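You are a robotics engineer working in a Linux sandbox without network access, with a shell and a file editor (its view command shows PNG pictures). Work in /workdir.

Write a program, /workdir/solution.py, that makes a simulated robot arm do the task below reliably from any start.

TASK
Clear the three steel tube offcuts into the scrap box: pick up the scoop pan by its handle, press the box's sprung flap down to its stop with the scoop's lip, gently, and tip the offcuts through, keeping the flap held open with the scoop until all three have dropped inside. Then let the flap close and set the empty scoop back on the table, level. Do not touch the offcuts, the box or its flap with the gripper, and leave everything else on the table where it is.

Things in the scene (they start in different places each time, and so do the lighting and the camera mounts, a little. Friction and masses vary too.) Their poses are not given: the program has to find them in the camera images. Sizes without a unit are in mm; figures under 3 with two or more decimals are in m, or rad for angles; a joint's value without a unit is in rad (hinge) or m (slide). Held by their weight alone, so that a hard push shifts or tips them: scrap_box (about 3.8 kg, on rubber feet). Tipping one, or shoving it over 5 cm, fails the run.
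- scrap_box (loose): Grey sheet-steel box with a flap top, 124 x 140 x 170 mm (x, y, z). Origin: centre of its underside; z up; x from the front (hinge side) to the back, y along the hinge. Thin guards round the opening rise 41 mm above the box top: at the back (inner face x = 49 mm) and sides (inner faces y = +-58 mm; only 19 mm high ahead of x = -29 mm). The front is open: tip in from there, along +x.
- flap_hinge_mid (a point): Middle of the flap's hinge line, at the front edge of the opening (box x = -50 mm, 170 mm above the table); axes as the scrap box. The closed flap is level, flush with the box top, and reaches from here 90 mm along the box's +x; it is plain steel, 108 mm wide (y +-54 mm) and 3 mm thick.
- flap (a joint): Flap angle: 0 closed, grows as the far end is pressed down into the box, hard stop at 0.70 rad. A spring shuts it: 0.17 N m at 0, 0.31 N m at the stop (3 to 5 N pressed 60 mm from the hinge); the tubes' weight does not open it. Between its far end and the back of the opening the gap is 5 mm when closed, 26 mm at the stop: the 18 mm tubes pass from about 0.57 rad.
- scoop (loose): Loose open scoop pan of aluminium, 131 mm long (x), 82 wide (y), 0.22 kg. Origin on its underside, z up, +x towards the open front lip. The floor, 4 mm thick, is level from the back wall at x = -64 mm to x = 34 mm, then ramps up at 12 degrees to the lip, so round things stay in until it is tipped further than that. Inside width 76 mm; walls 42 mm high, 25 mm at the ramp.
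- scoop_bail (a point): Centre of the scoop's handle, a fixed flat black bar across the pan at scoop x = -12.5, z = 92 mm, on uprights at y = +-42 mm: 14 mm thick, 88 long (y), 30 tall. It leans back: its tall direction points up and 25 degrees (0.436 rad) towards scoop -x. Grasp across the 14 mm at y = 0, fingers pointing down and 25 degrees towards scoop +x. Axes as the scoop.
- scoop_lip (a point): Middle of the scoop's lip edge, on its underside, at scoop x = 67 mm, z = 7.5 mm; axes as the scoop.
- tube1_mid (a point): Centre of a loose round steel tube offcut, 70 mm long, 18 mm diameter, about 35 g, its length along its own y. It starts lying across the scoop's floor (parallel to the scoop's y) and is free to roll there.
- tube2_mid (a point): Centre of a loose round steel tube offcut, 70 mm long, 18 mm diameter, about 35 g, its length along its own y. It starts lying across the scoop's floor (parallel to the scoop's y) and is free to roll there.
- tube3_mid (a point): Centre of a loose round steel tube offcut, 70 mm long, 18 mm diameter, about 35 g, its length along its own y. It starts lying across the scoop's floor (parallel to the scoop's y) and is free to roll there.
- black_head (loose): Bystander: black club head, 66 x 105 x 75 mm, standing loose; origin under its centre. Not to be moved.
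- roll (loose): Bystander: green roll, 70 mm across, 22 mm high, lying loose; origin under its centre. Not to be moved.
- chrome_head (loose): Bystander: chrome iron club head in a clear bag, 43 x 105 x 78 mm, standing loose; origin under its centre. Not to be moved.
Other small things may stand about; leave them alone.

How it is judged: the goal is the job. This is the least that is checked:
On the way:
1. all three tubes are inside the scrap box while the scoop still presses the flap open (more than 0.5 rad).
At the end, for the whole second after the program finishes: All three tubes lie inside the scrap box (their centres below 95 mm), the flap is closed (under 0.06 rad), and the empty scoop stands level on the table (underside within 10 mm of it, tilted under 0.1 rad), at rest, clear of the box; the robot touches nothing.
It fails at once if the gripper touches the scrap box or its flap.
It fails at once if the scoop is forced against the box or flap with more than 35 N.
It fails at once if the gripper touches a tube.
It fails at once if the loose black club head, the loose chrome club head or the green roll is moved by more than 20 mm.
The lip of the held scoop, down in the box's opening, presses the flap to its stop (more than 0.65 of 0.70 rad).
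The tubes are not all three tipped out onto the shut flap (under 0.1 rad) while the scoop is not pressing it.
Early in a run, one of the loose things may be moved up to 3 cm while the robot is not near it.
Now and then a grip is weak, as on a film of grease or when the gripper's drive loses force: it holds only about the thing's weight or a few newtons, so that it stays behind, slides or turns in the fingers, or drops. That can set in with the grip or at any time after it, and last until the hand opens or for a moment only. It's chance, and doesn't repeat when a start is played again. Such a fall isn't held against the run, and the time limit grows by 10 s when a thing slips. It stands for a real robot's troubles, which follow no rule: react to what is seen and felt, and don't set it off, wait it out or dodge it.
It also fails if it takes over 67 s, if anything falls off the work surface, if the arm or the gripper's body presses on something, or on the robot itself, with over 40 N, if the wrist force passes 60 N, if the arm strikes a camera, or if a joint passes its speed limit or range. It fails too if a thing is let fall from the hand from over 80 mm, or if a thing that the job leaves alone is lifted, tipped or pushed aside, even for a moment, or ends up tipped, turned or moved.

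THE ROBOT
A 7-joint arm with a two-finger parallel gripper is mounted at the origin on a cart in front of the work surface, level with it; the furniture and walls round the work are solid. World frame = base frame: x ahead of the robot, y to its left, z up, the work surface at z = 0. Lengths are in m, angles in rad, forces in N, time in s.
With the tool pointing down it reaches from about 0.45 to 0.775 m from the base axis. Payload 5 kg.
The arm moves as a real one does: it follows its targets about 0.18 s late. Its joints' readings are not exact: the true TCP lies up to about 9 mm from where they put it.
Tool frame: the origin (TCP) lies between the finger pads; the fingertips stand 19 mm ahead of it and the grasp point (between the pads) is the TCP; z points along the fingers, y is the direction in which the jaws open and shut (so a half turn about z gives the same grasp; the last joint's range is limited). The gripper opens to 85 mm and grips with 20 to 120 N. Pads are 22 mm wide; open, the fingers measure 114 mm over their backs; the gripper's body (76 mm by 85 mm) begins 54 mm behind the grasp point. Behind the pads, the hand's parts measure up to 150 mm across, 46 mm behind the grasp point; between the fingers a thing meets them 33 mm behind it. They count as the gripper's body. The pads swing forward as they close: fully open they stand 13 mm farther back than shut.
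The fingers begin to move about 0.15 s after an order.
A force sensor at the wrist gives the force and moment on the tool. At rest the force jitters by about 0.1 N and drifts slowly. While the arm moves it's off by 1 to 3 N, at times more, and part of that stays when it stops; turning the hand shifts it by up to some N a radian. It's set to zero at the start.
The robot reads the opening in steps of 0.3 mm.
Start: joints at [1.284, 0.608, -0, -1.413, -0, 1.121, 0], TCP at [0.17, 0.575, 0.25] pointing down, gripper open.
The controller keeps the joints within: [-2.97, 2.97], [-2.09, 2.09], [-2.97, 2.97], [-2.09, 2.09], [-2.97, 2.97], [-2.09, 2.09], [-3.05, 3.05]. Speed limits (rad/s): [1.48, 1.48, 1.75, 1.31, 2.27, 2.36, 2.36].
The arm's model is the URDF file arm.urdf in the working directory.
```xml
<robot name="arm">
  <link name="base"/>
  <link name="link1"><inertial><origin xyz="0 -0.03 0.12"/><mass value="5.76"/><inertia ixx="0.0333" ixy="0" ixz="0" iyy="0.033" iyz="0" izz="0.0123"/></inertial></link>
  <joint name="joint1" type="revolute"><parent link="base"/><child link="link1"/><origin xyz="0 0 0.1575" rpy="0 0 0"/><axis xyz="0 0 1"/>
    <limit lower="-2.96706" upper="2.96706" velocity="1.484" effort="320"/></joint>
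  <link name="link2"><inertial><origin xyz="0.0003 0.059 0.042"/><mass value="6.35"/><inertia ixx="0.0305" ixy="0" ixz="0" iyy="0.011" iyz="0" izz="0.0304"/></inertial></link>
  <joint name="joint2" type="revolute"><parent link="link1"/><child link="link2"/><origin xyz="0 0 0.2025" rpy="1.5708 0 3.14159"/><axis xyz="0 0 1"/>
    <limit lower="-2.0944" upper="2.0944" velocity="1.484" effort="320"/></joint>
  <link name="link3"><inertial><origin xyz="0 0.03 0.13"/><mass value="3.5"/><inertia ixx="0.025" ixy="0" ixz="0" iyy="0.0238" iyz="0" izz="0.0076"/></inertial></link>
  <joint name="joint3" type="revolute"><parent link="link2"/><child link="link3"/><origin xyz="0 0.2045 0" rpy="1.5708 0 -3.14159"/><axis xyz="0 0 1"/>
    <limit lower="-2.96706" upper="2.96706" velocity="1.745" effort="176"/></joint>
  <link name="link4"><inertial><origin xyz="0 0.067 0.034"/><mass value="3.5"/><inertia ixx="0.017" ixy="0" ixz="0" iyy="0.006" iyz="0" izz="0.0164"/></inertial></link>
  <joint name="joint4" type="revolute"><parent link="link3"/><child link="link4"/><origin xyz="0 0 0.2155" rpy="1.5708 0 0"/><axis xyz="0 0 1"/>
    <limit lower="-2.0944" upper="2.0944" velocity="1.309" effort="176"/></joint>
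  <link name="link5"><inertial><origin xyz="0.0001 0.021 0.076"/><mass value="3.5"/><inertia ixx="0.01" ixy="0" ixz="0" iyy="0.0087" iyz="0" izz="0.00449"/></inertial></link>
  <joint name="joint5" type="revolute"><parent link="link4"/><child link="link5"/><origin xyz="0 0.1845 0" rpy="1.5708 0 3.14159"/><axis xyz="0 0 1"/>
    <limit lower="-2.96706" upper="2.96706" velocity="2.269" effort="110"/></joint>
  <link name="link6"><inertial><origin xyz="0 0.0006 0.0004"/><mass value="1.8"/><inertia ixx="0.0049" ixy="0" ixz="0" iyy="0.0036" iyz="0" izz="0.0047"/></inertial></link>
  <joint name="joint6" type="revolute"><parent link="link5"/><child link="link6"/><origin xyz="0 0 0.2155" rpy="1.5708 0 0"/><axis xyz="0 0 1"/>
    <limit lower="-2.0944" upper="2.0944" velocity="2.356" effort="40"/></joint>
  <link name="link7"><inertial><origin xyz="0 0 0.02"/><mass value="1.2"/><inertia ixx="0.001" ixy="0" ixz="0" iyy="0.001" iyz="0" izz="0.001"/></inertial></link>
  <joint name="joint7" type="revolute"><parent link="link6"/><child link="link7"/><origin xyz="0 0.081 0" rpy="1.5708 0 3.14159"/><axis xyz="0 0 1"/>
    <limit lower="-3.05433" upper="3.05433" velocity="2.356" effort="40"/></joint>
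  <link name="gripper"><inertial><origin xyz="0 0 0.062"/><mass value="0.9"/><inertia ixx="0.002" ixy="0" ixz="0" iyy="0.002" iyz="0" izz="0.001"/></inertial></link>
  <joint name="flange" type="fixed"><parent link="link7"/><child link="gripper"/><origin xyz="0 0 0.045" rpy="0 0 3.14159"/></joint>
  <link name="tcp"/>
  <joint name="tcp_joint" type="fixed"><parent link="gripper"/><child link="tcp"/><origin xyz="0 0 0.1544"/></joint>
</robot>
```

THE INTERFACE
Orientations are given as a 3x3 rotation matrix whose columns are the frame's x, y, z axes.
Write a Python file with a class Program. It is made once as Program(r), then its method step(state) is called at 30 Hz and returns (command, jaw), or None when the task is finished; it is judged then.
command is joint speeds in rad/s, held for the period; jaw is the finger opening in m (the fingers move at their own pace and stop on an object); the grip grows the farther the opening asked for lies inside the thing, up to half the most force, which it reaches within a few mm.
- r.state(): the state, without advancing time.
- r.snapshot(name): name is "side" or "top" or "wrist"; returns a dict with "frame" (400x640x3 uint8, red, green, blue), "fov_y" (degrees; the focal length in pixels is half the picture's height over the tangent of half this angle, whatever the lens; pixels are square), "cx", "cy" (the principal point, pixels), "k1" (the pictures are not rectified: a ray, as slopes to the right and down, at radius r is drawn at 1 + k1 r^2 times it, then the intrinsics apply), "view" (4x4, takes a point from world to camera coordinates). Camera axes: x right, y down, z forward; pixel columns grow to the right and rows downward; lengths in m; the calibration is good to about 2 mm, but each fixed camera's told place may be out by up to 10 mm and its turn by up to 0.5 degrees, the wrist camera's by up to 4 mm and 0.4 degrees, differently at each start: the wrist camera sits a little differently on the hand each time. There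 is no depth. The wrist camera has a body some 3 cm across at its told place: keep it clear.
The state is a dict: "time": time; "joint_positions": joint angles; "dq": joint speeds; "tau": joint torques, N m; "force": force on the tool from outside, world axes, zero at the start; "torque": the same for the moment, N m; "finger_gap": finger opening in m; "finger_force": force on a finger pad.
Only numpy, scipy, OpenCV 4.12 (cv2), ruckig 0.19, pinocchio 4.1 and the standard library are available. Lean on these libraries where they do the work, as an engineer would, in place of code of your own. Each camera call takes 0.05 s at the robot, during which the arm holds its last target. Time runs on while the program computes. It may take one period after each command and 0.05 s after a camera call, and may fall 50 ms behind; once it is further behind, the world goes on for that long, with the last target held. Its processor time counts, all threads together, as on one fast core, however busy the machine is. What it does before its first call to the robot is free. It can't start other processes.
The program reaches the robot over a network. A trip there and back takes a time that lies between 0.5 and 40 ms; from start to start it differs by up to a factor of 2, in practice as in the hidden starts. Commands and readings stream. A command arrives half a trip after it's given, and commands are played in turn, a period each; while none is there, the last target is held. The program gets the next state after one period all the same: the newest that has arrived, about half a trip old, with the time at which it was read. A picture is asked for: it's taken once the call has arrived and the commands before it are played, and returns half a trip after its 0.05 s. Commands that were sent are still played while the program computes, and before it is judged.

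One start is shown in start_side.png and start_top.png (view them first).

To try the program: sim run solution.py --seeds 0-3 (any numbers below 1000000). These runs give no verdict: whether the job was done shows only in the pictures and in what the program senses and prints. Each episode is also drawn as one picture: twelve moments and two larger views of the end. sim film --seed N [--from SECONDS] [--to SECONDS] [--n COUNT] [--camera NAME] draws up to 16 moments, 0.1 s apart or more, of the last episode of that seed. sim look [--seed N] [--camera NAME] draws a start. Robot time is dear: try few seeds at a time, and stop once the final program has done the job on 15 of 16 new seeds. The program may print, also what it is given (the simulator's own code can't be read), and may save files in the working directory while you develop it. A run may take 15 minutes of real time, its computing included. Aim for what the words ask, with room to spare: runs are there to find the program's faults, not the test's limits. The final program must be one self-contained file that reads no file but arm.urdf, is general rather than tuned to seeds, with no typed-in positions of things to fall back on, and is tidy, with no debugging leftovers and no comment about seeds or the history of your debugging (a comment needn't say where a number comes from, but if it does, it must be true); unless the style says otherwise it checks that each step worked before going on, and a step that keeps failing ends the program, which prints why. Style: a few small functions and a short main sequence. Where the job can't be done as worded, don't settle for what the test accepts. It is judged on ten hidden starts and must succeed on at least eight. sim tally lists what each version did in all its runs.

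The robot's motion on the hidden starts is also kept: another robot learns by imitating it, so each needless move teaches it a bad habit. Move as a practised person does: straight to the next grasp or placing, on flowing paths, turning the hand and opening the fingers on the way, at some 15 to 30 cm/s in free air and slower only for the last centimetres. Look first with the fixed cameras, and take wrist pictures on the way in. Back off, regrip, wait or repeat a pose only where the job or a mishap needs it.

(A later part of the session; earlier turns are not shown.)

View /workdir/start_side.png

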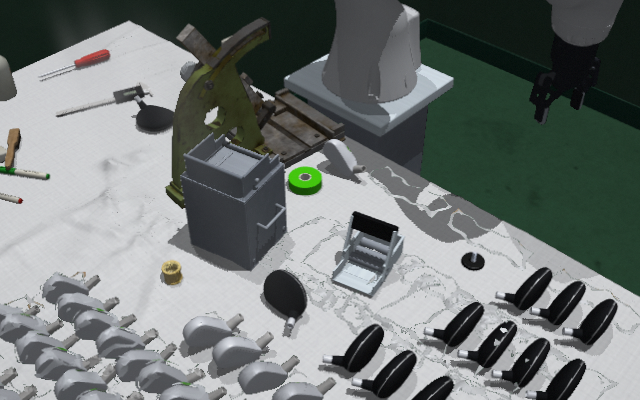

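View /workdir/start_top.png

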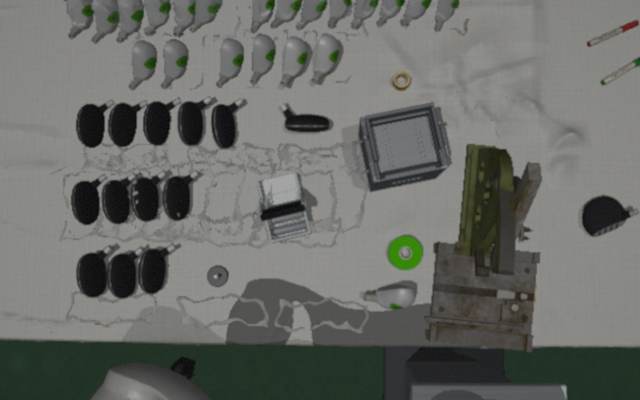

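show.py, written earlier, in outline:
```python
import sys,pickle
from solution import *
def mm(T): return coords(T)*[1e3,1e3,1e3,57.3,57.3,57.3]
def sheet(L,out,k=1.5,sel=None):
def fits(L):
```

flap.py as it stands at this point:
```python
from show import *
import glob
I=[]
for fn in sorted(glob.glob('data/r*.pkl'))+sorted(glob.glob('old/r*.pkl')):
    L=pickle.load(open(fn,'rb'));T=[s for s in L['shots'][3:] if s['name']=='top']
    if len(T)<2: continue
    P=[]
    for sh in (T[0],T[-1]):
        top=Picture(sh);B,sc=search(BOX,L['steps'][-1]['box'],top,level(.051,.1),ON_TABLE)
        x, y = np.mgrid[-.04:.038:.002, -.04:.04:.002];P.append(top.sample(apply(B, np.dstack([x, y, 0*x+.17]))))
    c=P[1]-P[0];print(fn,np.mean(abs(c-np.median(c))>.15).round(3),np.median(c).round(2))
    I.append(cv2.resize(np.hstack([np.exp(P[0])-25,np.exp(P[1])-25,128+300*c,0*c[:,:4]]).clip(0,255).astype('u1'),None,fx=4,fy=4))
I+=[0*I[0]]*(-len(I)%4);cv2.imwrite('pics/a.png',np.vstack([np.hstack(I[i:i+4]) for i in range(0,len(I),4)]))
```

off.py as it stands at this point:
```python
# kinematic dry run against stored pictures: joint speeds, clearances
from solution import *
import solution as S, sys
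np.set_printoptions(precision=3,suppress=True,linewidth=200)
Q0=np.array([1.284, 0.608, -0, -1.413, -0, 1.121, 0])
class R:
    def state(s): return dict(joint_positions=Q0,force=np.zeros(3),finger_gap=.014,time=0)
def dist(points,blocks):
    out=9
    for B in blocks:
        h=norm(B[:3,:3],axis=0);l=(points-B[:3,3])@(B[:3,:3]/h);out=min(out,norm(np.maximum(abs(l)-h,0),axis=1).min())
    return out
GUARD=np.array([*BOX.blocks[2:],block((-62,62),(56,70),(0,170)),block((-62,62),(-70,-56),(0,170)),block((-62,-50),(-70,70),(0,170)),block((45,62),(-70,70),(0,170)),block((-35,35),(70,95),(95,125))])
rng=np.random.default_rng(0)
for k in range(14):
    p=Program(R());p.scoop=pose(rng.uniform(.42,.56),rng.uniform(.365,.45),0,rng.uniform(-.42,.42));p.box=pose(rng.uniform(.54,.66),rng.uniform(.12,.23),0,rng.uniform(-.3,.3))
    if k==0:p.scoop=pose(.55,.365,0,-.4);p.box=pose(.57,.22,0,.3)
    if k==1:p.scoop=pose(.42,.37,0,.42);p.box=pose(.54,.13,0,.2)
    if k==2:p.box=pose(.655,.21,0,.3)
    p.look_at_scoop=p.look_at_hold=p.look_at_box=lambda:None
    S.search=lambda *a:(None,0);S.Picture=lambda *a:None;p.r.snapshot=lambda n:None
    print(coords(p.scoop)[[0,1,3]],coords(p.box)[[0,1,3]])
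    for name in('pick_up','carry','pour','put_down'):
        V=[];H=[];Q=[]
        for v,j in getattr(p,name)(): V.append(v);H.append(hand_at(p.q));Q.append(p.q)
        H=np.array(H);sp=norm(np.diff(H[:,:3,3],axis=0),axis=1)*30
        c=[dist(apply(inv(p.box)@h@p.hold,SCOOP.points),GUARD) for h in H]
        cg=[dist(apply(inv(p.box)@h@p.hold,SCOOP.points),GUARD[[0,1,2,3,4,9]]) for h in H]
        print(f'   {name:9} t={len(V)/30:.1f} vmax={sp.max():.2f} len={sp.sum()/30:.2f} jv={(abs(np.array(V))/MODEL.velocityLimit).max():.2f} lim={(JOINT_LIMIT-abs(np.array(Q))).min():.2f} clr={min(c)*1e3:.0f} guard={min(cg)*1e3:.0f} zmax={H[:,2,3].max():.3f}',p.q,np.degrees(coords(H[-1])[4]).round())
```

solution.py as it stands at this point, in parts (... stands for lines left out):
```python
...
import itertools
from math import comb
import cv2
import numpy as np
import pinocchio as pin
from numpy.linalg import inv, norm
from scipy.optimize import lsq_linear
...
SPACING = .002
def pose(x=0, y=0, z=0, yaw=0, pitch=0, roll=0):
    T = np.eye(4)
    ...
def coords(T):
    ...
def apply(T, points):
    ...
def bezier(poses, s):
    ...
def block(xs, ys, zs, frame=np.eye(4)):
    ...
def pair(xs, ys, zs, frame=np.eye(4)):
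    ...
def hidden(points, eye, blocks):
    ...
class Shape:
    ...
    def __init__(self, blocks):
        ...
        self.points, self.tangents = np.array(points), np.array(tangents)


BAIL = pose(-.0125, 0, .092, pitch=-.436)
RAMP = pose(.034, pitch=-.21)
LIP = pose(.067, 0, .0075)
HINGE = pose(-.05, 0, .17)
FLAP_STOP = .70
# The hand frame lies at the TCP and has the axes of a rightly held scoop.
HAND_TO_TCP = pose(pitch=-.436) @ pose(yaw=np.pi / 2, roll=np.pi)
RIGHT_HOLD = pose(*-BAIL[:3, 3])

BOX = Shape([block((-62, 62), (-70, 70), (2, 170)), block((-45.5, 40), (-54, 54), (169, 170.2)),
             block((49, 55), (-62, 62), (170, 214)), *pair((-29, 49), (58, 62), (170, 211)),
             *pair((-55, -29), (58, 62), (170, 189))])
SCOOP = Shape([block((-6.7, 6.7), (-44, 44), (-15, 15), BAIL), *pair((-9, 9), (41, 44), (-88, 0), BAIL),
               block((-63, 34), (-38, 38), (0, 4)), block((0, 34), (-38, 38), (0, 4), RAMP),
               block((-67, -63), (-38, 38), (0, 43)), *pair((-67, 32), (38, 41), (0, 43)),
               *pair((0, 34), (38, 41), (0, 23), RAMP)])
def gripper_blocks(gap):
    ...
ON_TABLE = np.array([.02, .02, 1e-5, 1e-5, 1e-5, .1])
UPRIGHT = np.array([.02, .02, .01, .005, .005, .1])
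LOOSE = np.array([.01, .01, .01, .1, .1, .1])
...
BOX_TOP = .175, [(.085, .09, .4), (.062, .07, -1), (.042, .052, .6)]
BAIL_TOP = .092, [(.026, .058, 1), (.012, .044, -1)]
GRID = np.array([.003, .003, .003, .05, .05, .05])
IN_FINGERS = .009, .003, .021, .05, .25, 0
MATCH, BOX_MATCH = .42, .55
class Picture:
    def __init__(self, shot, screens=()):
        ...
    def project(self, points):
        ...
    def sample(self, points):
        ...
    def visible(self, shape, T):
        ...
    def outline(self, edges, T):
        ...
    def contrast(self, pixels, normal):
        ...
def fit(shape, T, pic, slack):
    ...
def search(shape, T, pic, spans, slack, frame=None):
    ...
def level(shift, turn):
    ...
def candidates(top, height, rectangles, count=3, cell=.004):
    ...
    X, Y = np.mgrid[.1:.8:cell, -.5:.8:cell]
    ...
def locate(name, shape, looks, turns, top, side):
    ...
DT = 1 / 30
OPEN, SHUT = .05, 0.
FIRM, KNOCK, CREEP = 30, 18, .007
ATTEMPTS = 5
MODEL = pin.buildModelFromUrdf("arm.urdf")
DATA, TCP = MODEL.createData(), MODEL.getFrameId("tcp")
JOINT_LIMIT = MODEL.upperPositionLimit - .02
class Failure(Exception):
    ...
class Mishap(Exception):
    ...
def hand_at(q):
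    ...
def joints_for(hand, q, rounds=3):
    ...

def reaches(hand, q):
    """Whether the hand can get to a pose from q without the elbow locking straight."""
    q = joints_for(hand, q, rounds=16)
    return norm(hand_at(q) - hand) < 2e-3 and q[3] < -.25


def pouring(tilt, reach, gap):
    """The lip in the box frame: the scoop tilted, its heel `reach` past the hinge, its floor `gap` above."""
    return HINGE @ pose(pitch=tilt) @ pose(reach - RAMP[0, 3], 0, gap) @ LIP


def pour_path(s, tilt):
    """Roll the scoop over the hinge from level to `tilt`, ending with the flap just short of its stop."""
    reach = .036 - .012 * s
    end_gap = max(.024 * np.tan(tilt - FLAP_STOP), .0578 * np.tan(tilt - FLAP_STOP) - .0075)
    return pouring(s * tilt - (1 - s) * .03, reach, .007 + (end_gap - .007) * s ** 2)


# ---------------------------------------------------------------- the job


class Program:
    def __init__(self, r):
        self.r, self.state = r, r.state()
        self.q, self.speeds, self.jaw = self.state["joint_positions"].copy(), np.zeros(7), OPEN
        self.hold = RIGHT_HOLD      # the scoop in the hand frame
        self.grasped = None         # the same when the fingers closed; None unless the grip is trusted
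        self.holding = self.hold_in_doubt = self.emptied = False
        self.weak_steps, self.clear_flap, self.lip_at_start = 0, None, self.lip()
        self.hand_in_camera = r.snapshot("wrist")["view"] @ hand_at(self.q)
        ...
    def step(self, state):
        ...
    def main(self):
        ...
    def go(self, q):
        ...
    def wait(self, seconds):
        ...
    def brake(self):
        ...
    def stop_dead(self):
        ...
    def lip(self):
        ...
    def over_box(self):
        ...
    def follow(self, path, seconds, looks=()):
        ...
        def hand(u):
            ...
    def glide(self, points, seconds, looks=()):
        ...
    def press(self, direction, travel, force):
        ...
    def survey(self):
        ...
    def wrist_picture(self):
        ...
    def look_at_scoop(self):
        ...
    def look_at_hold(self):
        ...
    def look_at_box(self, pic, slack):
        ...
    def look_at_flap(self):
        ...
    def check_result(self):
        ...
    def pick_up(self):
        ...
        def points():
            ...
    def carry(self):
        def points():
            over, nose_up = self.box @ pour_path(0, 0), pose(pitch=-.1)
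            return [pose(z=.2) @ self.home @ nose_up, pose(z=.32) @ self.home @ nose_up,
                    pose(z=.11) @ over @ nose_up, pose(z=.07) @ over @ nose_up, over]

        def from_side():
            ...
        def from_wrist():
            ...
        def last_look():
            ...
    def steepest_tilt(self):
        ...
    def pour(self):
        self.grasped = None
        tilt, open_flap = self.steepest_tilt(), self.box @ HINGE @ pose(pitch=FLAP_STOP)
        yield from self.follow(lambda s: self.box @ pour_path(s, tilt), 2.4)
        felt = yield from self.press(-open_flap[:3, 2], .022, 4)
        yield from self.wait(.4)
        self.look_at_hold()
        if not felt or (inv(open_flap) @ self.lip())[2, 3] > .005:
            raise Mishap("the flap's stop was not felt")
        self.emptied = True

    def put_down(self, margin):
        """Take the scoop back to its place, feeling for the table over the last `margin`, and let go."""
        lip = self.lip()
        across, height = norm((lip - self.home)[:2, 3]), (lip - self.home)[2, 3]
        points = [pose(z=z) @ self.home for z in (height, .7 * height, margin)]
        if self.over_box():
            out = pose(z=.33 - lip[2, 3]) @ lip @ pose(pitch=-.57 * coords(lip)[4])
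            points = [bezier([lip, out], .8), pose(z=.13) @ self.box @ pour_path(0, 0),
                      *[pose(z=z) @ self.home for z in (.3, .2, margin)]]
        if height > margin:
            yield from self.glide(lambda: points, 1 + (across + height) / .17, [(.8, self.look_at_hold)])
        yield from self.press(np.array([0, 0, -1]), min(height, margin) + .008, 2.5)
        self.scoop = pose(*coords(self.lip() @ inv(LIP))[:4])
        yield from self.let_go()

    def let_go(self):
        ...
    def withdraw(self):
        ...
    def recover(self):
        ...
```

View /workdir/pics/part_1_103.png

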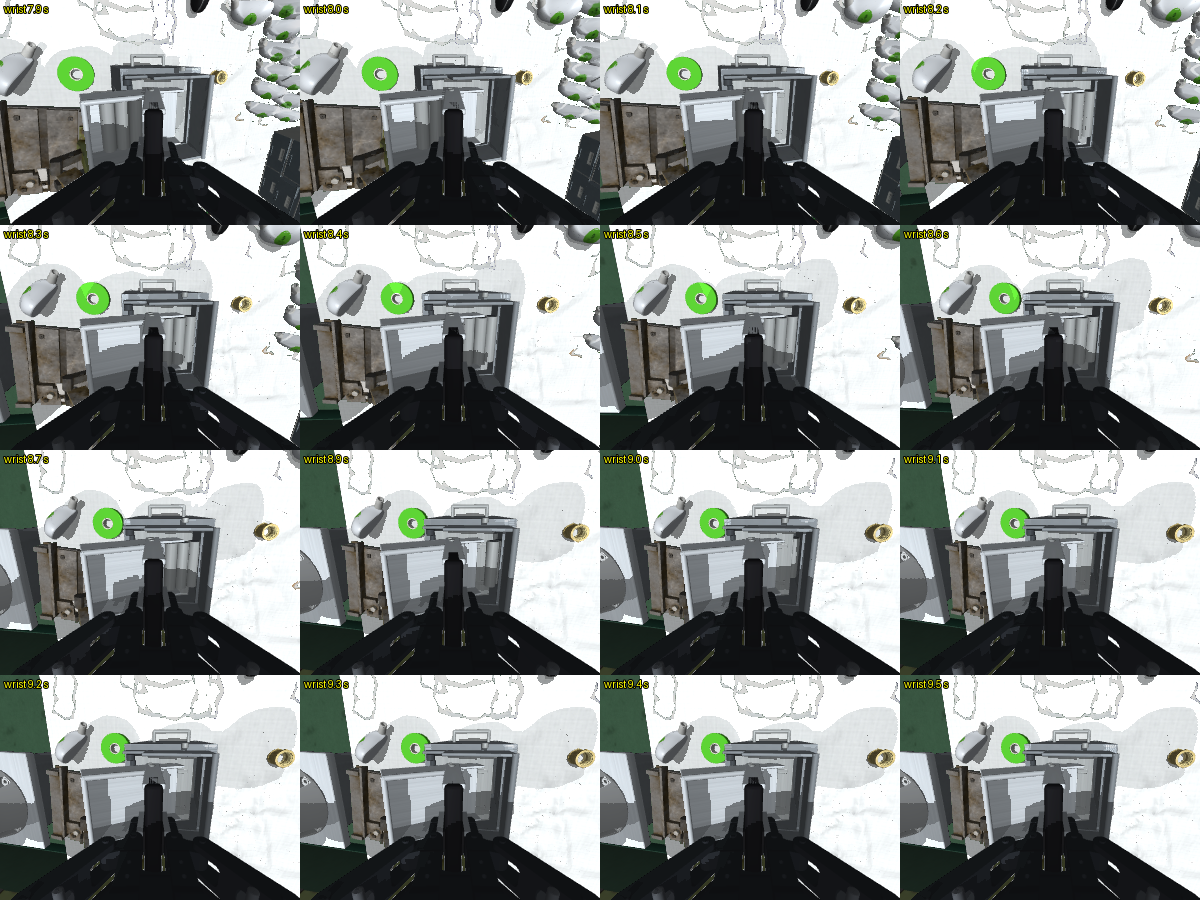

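```bash
cd /workdir; mv data/r*.pkl old/; python - <<'E'
s=open('solution.py').read()
a=s.index("def pouring(");b=s.index("# ---------------------------------------------------------------- the job")
s=s[:a]+'''def pour_path(s, tilt):
    """The lip in the box frame as the scoop rolls over the hinge, from nose up (s = 0) to `tilt` (s = 1).

    The scoop's floor stays a small gap above the hinge and its front reaches well over the flap, so the
    flap is pressed before the tubes roll out. The path ends where the flap should meet its stop.
    """
    reach = .044 - .02 * s      # of the ramp's foot past the hinge
    slope = np.tan(tilt - FLAP_STOP)
    last_gap = max(.024 * slope, (.024 + LIP[0, 3] - RAMP[0, 3]) * slope - LIP[2, 3])
    gap = .005 + .004 * (1 - s) ** 6 + (last_gap - .005) * s ** 2
    return HINGE @ pose(pitch=s * tilt - (1 - s) * NOSE_UP) @ pose(reach - RAMP[0, 3], 0, gap) @ LIP


'''+s[b:]
s=s.replace("FLAP_STOP = .70\n","FLAP_STOP = .70\nNOSE_UP = .1    # keeps the tubes against the back wall on the way\n")
s=s.replace("pose(pitch=-.1)","pose(pitch=-NOSE_UP)").replace("@ over @ nose_up","@ over").replace("tilt), 2.4)","tilt), 2.2)")
s=s.replace("pose(z=.13) @ self.box @ pour_path(0, 0)","pose(z=.14) @ self.box @ pour_path(.5, NOSE_UP)")
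open('solution.py','w').write(s)
E
sed -i "s/p.look_at_scoop=p.look_at_hold=p.look_at_box=lambda:None/p.look_at_scoop=p.look_at_hold=p.look_at_box=p.look_at_flap=lambda *a:None;p.seen=True/; s/force=np.zeros(3),/force=np.zeros(3),finger_force=60,/; s/^class R:/class R:\n    def snapshot(s,n): return dict(view=np.eye(4))/; s/getattr(p,name)()/safe(getattr(p,name)(*[.004]*(name=='put_down')))/; s/^rng=/def safe(g):\n    try: yield from g\n    except Mishap: pass\nS.Program.press=lambda s,*a:iter(())\nrng=/" off.py; python off.py | cut -c1-150 | grep -v pick_up
cat solution.py tail.py > d1.py; cat >> d1.py <<'E'
ATTEMPTS=1
def _half(self):
    self.grasped=None
    yield from self.follow(lambda s: self.box @ pour_path(.36*s, .95), 1.2)
    yield from self.wait(.5)
    self.look_at_hold(); self.emptied=True
_P.pour=_half
E
sim run d1.py --seeds 109-111 | grep -v peaks
cat > fl2.py <<'E'
from show import *
import glob
I=[]
for fn in sorted(glob.glob('data/r*.pkl')):
    L=pickle.load(open(fn,'rb'));T=[s for s in L['shots'][3:] if s['name']=='top'];P=[]
    for sh in (T[0],T[-1]):
        top=Picture(sh);B,sc=search(BOX,L['steps'][-1]['box'],top,level(.051,.1),ON_TABLE);print(fn,mm(B),sc)
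        x, y = np.mgrid[-.07:.07:.0005, -.08:.08:.0005];P.append(cv2.cvtColor((1.3*(np.exp(top.sample(apply(B, np.dstack([x, y, 0*x+.175]))))-25)).clip(0,255).astype('u1'),8))
    W=[s for s in L['shots'] if s['name']=='wrist' and 8<s['t']<12][0]
    P.append(cv2.resize(W['frame'][110:280,280:480,::-1],(330,280)))
    I.append(np.hstack(P[:3]))
cv2.imwrite('pics/a.png',cv2.resize(np.vstack(I),None,fx=1.4,fy=1.4))
E
python fl2.py
```

View /workdir/pics/a.png

```text
[ 0.55   0.365 -0.4  ] [0.57 0.22 0.3 ]
   carry     t=3.0 vmax=0.26 len=0.44 jv=0.52 lim=0.05 clr=0 guard=0 zmax=0.357 [ 0.389  0.239  0.016 -2.029 -0.168  0.345 -1.324] -6.0
   pour      t=2.6 vmax=0.06 len=0.09 jv=0.72 lim=0.05 clr=6 guard=14 zmax=0.270 [ 0.343  1.101  0.036 -0.625  0.002  1.939 -1.502] 55.0
   put_down  t=2.8 vmax=0.31 len=0.51 jv=0.80 lim=0.14 clr=0 guard=0 zmax=0.382 [ 0.875  0.863 -0.159 -1.508 -0.47   0.66  -0.032] 0.0
[0.42 0.37 0.42] [0.54 0.13 0.2 ]
   carry     t=3.0 vmax=0.27 len=0.50 jv=0.39 lim=0.00 clr=10 guard=13 zmax=0.357 [ 0.37   0.162 -0.122 -2.074 -0.017  0.486 -1.502] 1.0
   pour      t=2.6 vmax=0.06 len=0.08 jv=0.63 lim=0.00 clr=6 guard=14 zmax=0.272 [ 0.241  0.922 -0.028 -0.968  0.032  1.776 -1.554] 55.0
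   put_down  t=3.7 vmax=0.24 len=0.58 jv=0.52 lim=0.05 clr=8 guard=13 zmax=0.382 [ 0.966  0.631 -0.187 -2.02  -0.562  0.116 -0.608] 0.0
[0.54  0.368 0.193] [0.655 0.21  0.3  ]
   carry     t=3.0 vmax=0.26 len=0.45 jv=0.32 lim=0.26 clr=8 guard=14 zmax=0.357 [ 0.273  0.391  0.052 -1.815 -0.071  0.401 -1.497] -6.0
   pour      t=2.6 vmax=0.05 len=0.07 jv=0.77 lim=0.08 clr=3 guard=14 zmax=0.270 [ 0.305  1.241  0.025 -0.293 -0.018  1.992 -1.557] 47.0
   put_down  t=3.2 vmax=0.28 len=0.52 jv=0.80 lim=0.08 clr=3 guard=14 zmax=0.380 [ 0.806  0.764 -0.151 -1.719 -0.371  0.303 -0.713] 0.0
[ 0.462  0.401 -0.396] [0.555 0.194 0.088]
   carry     t=3.0 vmax=0.26 len=0.48 jv=0.40 lim=0.01 clr=8 guard=14 zmax=0.357 [ 0.556  0.21  -0.101 -2.068 -0.445  0.396 -0.825] -6.0
   pour      t=2.6 vmax=0.06 len=0.09 jv=0.65 lim=0.01 clr=6 guard=14 zmax=0.270 [ 0.262  1.006  0.056 -0.808  0.063  1.84  -1.354] 55.0
   put_down  t=3.2 vmax=0.28 len=0.56 jv=0.64 lim=0.24 clr=8 guard=14 zmax=0.382 [ 0.987  0.806 -0.09  -1.619 -0.58   0.693  0.2  ] 0.0
[0.506 0.398 0.418] [0.658 0.195 0.09 ]
   carry     t=3.0 vmax=0.26 len=0.48 jv=0.32 lim=0.27 clr=8 guard=13 zmax=0.357 [ 0.426  0.399 -0.067 -1.803 -0.277  0.437 -1.069] -6.0
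   pour      t=2.6 vmax=0.05 len=0.07 jv=0.79 lim=0.06 clr=3 guard=14 zmax=0.270 [ 0.253  1.262  0.059 -0.256  0.02   2.019 -1.374] 48.0
   put_down  t=3.5 vmax=0.25 len=0.56 jv=0.74 lim=0.06 clr=4 guard=13 zmax=0.380 [ 0.792  0.734 -0.084 -1.775 -0.346  0.232 -0.927] 0.0
[ 0.516  0.398 -0.307] [ 0.627  0.178 -0.114]
   carry     t=3.0 vmax=0.26 len=0.48 jv=0.29 lim=0.22 clr=8 guard=14 zmax=0.357 [ 0.515  0.363 -0.086 -1.857 -0.511  0.514 -0.619] -6.0
   pour      t=2.6 vmax=0.06 len=0.09 jv=0.80 lim=0.00 clr=6 guard=14 zmax=0.270 [ 0.185  1.267  0.107 -0.299  0.084  2.07  -1.192] 55.0
   put_down  t=3.3 vmax=0.27 len=0.57 jv=0.80 lim=0.01 clr=8 guard=13 zmax=0.382 [ 0.914  0.841 -0.107 -1.546 -0.543  0.647  0.005] 0.0
[0.488 0.441 0.365] [ 0.583  0.183 -0.107]
   carry     t=3.0 vmax=0.27 len=0.50 jv=0.32 lim=0.11 clr=8 guard=13 zmax=0.357 [ 0.611  0.29  -0.134 -1.963 -0.549  0.501 -0.539] -6.0
   pour      t=2.6 vmax=0.06 len=0.09 jv=0.66 lim=0.11 clr=6 guard=14 zmax=0.270 [ 0.191  1.063  0.085 -0.701  0.107  1.872 -1.206] 55.0
   put_down  t=3.7 vmax=0.23 len=0.58 jv=0.53 lim=0.20 clr=8 guard=13 zmax=0.382 [ 0.88   0.763 -0.078 -1.712 -0.473  0.308 -0.675] 0.0
[ 0.503  0.394 -0.091] [0.647 0.145 0.074]
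   carry     t=3.0 vmax=0.27 len=0.52 jv=0.39 lim=0.20 clr=8 guard=13 zmax=0.357 [ 0.319  0.348 -0.04  -1.878 -0.242  0.401 -1.161] -6.0
   pour      t=2.6 vmax=0.05 len=0.08 jv=0.80 lim=0.00 clr=5 guard=14 zmax=0.270 [ 0.188  1.275  0.055 -0.259  0.014  2.074 -1.424] 52.0
   put_down  t=3.6 vmax=0.26 len=0.59 jv=0.77 lim=0.00 clr=5 guard=13 zmax=0.381 [ 0.92   0.785 -0.128 -1.668 -0.566  0.491 -0.163] 0.0
[0.432 0.436 0.241] [ 0.569  0.216 -0.265]
   carry     t=3.0 vmax=0.26 len=0.48 jv=0.33 lim=0.19 clr=8 guard=14 zmax=0.357 [ 0.746  0.346 -0.138 -1.884 -0.618  0.655 -0.235] -6.0
   pour      t=2.6 vmax=0.06 len=0.09 jv=0.57 lim=0.19 clr=6 guard=14 zmax=0.270 [ 0.195  1.008  0.109 -0.808  0.172  1.782 -1.034] 55.0
   put_down  t=3.5 vmax=0.25 len=0.57 jv=0.48 lim=0.26 clr=8 guard=13 zmax=0.382 [ 1.01   0.719 -0.11  -1.811 -0.648  0.34  -0.288] 0.0
[ 0.467  0.378 -0.042] [ 0.636  0.145 -0.269]
   carry     t=3.0 vmax=0.26 len=0.50 jv=0.32 lim=0.26 clr=8 guard=14 zmax=0.357 [ 0.535  0.391 -0.132 -1.818 -0.536  0.577 -0.477] -6.0
   pour      t=2.6 vmax=0.06 len=0.09 jv=0.75 lim=0.06 clr=6 guard=14 zmax=0.270 [ 0.11   1.23   0.111 -0.372  0.122  2.017 -1.103] 55.0
   put_down  t=3.5 vmax=0.25 len=0.60 jv=0.71 lim=0.06 clr=8 guard=14 zmax=0.382 [ 0.939  0.724 -0.116 -1.8   -0.672  0.428 -0.077] 0.0
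[ 0.477  0.382 -0.344] [0.61  0.153 0.103]
   carry     t=3.0 vmax=0.26 len=0.50 jv=0.49 lim=0.10 clr=8 guard=13 zmax=0.357 [ 0.365  0.279 -0.059 -1.975 -0.251  0.373 -1.151] -6.0
   pour      t=2.6 vmax=0.06 len=0.09 jv=0.76 lim=0.07 clr=6 guard=14 zmax=0.270 [ 0.207  1.176  0.043 -0.479  0.028  2.007 -1.435] 55.0
   put_down  t=3.4 vmax=0.27 len=0.59 jv=0.76 lim=0.07 clr=8 guard=13 zmax=0.382 [ 0.955  0.788 -0.107 -1.66  -0.59   0.629  0.129] 0.0
[ 0.448  0.445 -0.113] [0.553 0.189 0.256]
   carry     t=3.0 vmax=0.27 len=0.52 jv=0.51 lim=0.00 clr=8 guard=13 zmax=0.357 [ 0.441  0.193 -0.078 -2.074 -0.116  0.373 -1.361] -4.0
   pour      t=2.6 vmax=0.06 len=0.09 jv=0.67 lim=0.00 clr=6 guard=14 zmax=0.271 [ 0.313  1.006  0.003 -0.809  0.028  1.85  -1.511] 55.0
   put_down  t=3.6 vmax=0.27 len=0.59 jv=0.57 lim=0.23 clr=8 guard=13 zmax=0.382 [ 1.04   0.796 -0.104 -1.642 -0.592  0.578 -0.003] 0.0
[ 0.482  0.446 -0.   ] [0.591 0.188 0.297]
   carry     t=3.0 vmax=0.27 len=0.53 jv=0.51 lim=0.07 clr=8 guard=13 zmax=0.357 [ 0.317  0.256 -0.004 -2.006 -0.022  0.344 -1.535] -6.0
   pour      t=2.6 vmax=0.06 len=0.09 jv=0.74 lim=0.07 clr=6 guard=14 zmax=0.270 [ 0.305  1.142  0.004 -0.545  0.002  1.979 -1.56 ] 55.0
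   put_down  t=3.6 vmax=0.26 len=0.60 jv=0.66 lim=0.10 clr=8 guard=13 zmax=0.382 [ 0.996  0.811 -0.129 -1.613 -0.529  0.509 -0.214] 0.0
[0.553 0.404 0.216] [0.6   0.178 0.171]
   carry     t=3.0 vmax=0.27 len=0.49 jv=0.32 lim=0.09 clr=8 guard=13 zmax=0.357 [ 0.378  0.271 -0.037 -1.986 -0.222  0.364 -1.21 ] -6.0
   pour      t=2.6 vmax=0.06 len=0.09 jv=0.75 lim=0.08 clr=6 guard=14 zmax=0.270 [ 0.255  1.163  0.04  -0.503  0.02   1.996 -1.458] 55.0
   put_down  t=3.5 vmax=0.25 len=0.55 jv=0.68 lim=0.08 clr=8 guard=13 zmax=0.382 [ 0.8    0.81  -0.108 -1.613 -0.386  0.365 -0.709] 0.0
seed 109: ran (15.17 s, 0.53 s of it while the program computed)
  printed:
    log 53184342
    At 13.8 s: the flap is not shut and clear
    Stopped: 1 tries went wrong
seed 110: ran (16.11 s, 0.53 s of it while the program computed)
  printed:
    log 60625262
    At 14.7 s: the flap is not shut and clear
    Stopped: 1 tries went wrong
seed 111: ran (16.15 s, 0.5 s of it while the program computed)
  printed:
    log 57359572
    At 14.7 s: the flap is not shut and clear
    Stopped: 1 tries went wrong
seed 109 drawn, picture: /workdir/pics/film_50_109.png
seed 110 drawn, picture: /workdir/pics/film_50_110.png
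seed 111 drawn, picture: /workdir/pics/film_50_111.png
3 run
data/r53184342.pkl [592.5 175.5   5.1  -3.0  -0.0  -0.0] 0.74864614
data/r53184342.pkl [578.5 169.0   5.1  -3.2  -0.0  -0.0] 0.74443525
data/r57359572.pkl [542.9 144.9   4.1   6.2  -0.0  -0.0] 0.68299246
data/r57359572.pkl [543.0 145.1   4.1   6.0  -0.0  -0.0] 0.6421072
data/r60625262.pkl [606.7 165.7   6.2   1.8  -0.0  -0.0] 0.6822657
data/r60625262.pkl [621.4 145.3   6.2   1.8  -0.0  -0.0] 0.65572095
```

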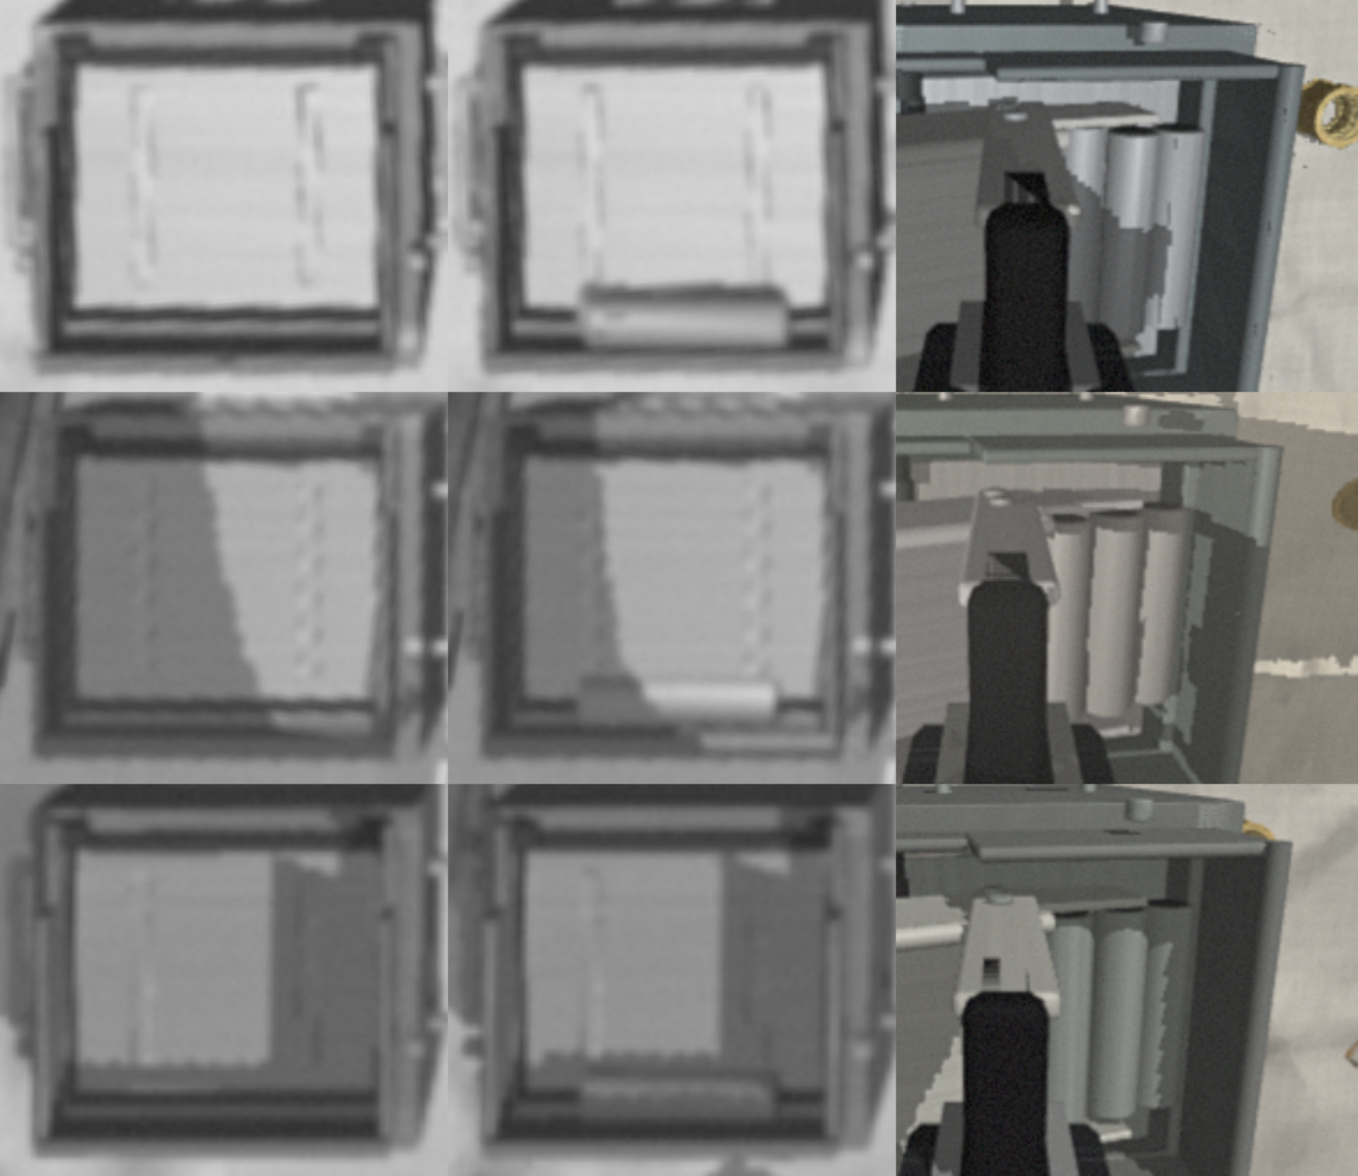

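```bash
cd /workdir; cat > fl3.py <<'E'
from show import *
import glob
np.set_printoptions(precision=2)
def prof(sh,B):
    top=Picture(sh);B,sc=search(BOX,B,top,level(.051,.1),ON_TABLE)
    x, y = np.mgrid[.030:.0501:.002, -.012:.0121:.002];p=top.sample(apply(B, np.dstack([x, y, 0*x+.17])))
    return np.median(p-p[2],1)
for fn in sorted(glob.glob('data/r*.pkl'))+sorted(glob.glob('old/r*.pkl')):
    L=pickle.load(open(fn,'rb'));T=[s for s in L['shots'][3:] if s['name']=='top']
    a,b=[prof(sh,L['steps'][-1]['box']) for sh in (T[0],T[-1])]
    print(fn[:8],b,round(-a[5:8].min(),2),round(-b[5:8].min(),2),abs(a-b).max().round(2))
E
python fl3.py
```

```text
data/r53 [ 0.40  0.26  0.00 -0.15 -0.09  0.07  0.21  0.31  0.35  0.32  0.23] 0.79 -0.07 1.1
data/r57 [-0.01 -0.03  0.00  0.08  0.10  0.06 -0.02 -0.13 -0.24 -0.37 -0.46] 0.41 0.13 0.38
data/r60 [ 0.10  0.04  0.00  0.06  0.17  0.21  0.13  0.06  0.04  0.00 -0.09] 0.36 -0.06 0.45
old/r102 [ 0.19  0.06  0.00 -0.00 -0.03 -0.20 -0.37 -0.34 -0.17 -0.16 -0.28] 0.35 0.37 0.07
old/r121 [-0.00 -0.00  0.00 -0.00 -0.06 -0.30 -0.75 -0.79 -0.54 -0.56 -0.83] 0.81 0.79 0.04
old/r138 [-0.00 -0.00  0.00  0.01 -0.02 -0.19 -0.49 -0.58 -0.34 -0.25 -0.39] 0.58 0.58 0.0
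old/r140 [-0.01 -0.01  0.00 -0.00 -0.04 -0.24 -0.57 -0.61 -0.34 -0.26 -0.45] 0.61 0.61 0.02
old/r195 [-0.01 -0.01  0.00  0.00 -0.04 -0.19 -0.46 -0.51 -0.37 -0.31 -0.41] 0.52 0.51 0.02
old/r217 [-0.01 -0.00  0.00 -0.00 -0.02 -0.21 -0.59 -0.72 -0.49 -0.45 -0.70] 0.72 0.72 0.02
old/r229 [-0.00 -0.00  0.00  0.00 -0.03 -0.25 -0.64 -0.75 -0.45 -0.42 -0.67] 0.75 0.75 0.03
old/r238 [ 0.01  0.00  0.00  0.00 -0.06 -0.28 -0.59 -0.50 -0.28 -0.24 -0.35] 0.4 0.59 0.19
old/r241 [-0.00 -0.00  0.00  0.00 -0.03 -0.23 -0.67 -0.88 -0.53 -0.40 -0.60] 0.87 0.88 0.01
old/r255 [-0.02 -0.01  0.00 -0.01 -0.08 -0.32 -0.58 -0.62 -0.52 -0.49 -0.56] 0.62 0.62 0.04
old/r260 [-0.01 -0.01  0.00 -0.00 -0.04 -0.24 -0.57 -0.61 -0.33 -0.27 -0.46] 0.61 0.61 0.04
old/r302 [-0.01 -0.00  0.00  0.00 -0.03 -0.23 -0.60 -0.75 -0.67 -0.65 -0.72] 0.75 0.75 0.0
old/r337 [-0.02 -0.01  0.00 -0.00 -0.03 -0.24 -0.61 -0.75 -0.49 -0.39 -0.55] 0.75 0.75 0.02
old/r429 [ 0.03  0.03  0.00 -0.15 -0.35 -0.58 -0.86 -0.95 -0.81 -0.75 -0.83] 0.94 0.95 0.03
old/r567 [-0.01 -0.01  0.00 -0.00 -0.03 -0.21 -0.55 -0.63 -0.32 -0.24 -0.39] 0.62 0.63 0.02
old/r622 [ 0.01  0.01  0.00 -0.03 -0.19 -0.43 -0.57 -0.60 -0.56 -0.53 -0.56] 0.6 0.6 0.01
old/r627 [-0.00 -0.00  0.00 -0.01 -0.06 -0.23 -0.44 -0.43 -0.29 -0.25 -0.36] 0.44 0.44 0.05
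old/r634 [ 0.01  0.00  0.00 -0.01 -0.08 -0.32 -0.71 -0.70 -0.37 -0.38 -0.67] 0.7 0.71 0.01
old/r651 [ 0.01  0.00  0.00  0.01 -0.05 -0.32 -0.58 -0.44 -0.24 -0.24 -0.32] 0.39 0.58 0.19
old/r743 [ 0.01  0.00  0.00  0.01 -0.03 -0.21 -0.59 -0.67 -0.39 -0.27 -0.44] 0.69 0.67 0.03
old/r790 [ 0.00 -0.00  0.00  0.00 -0.05 -0.28 -0.61 -0.69 -0.56 -0.53 -0.62] 0.7 0.69 0.02
old/r799 [ 0.00  0.00  0.00 -0.00 -0.04 -0.28 -0.68 -0.79 -0.57 -0.54 -0.71] 0.79 0.79 0.01
old/r805 [-0.00  0.00  0.00 -0.01 -0.03 -0.21 -0.55 -0.69 -0.39 -0.26 -0.41] 0.68 0.69 0.01
old/r874 [ 0.16  0.09  0.00 -0.11 -0.18 -0.35 -0.65 -0.68 -0.49 -0.47 -0.59] 0.67 0.68 0.05
old/r874 [ 0.01  0.01  0.00 -0.03 -0.10 -0.29 -0.55 -0.61 -0.43 -0.36 -0.47] 0.6 0.61 0.02
old/r884 [-0.01 -0.00  0.00  0.00 -0.04 -0.27 -0.70 -0.84 -0.50 -0.39 -0.62] 0.82 0.84 0.04
old/r917 [-0.00 -0.00  0.00  0.01 -0.02 -0.24 -0.68 -0.80 -0.48 -0.40 -0.61] 0.79 0.8 0.04
old/r932 [ 0.01  0.00  0.00 -0.00 -0.04 -0.27 -0.71 -0.85 -0.64 -0.58 -0.73] 0.86 0.85 0.02
old/r942 [ 0.02  0.00  0.00 -0.00 -0.08 -0.31 -0.71 -0.70 -0.38 -0.37 -0.67] 0.72 0.71 0.01
old/r967 [ 0.01  0.01  0.00 -0.04 -0.20 -0.44 -0.57 -0.60 -0.56 -0.53 -0.56] 0.59 0.6 0.01
old/r984 [ 0.01  0.00  0.00 -0.01 -0.06 -0.28 -0.62 -0.75 -0.69 -0.66 -0.71] 0.74 0.75 0.04
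```

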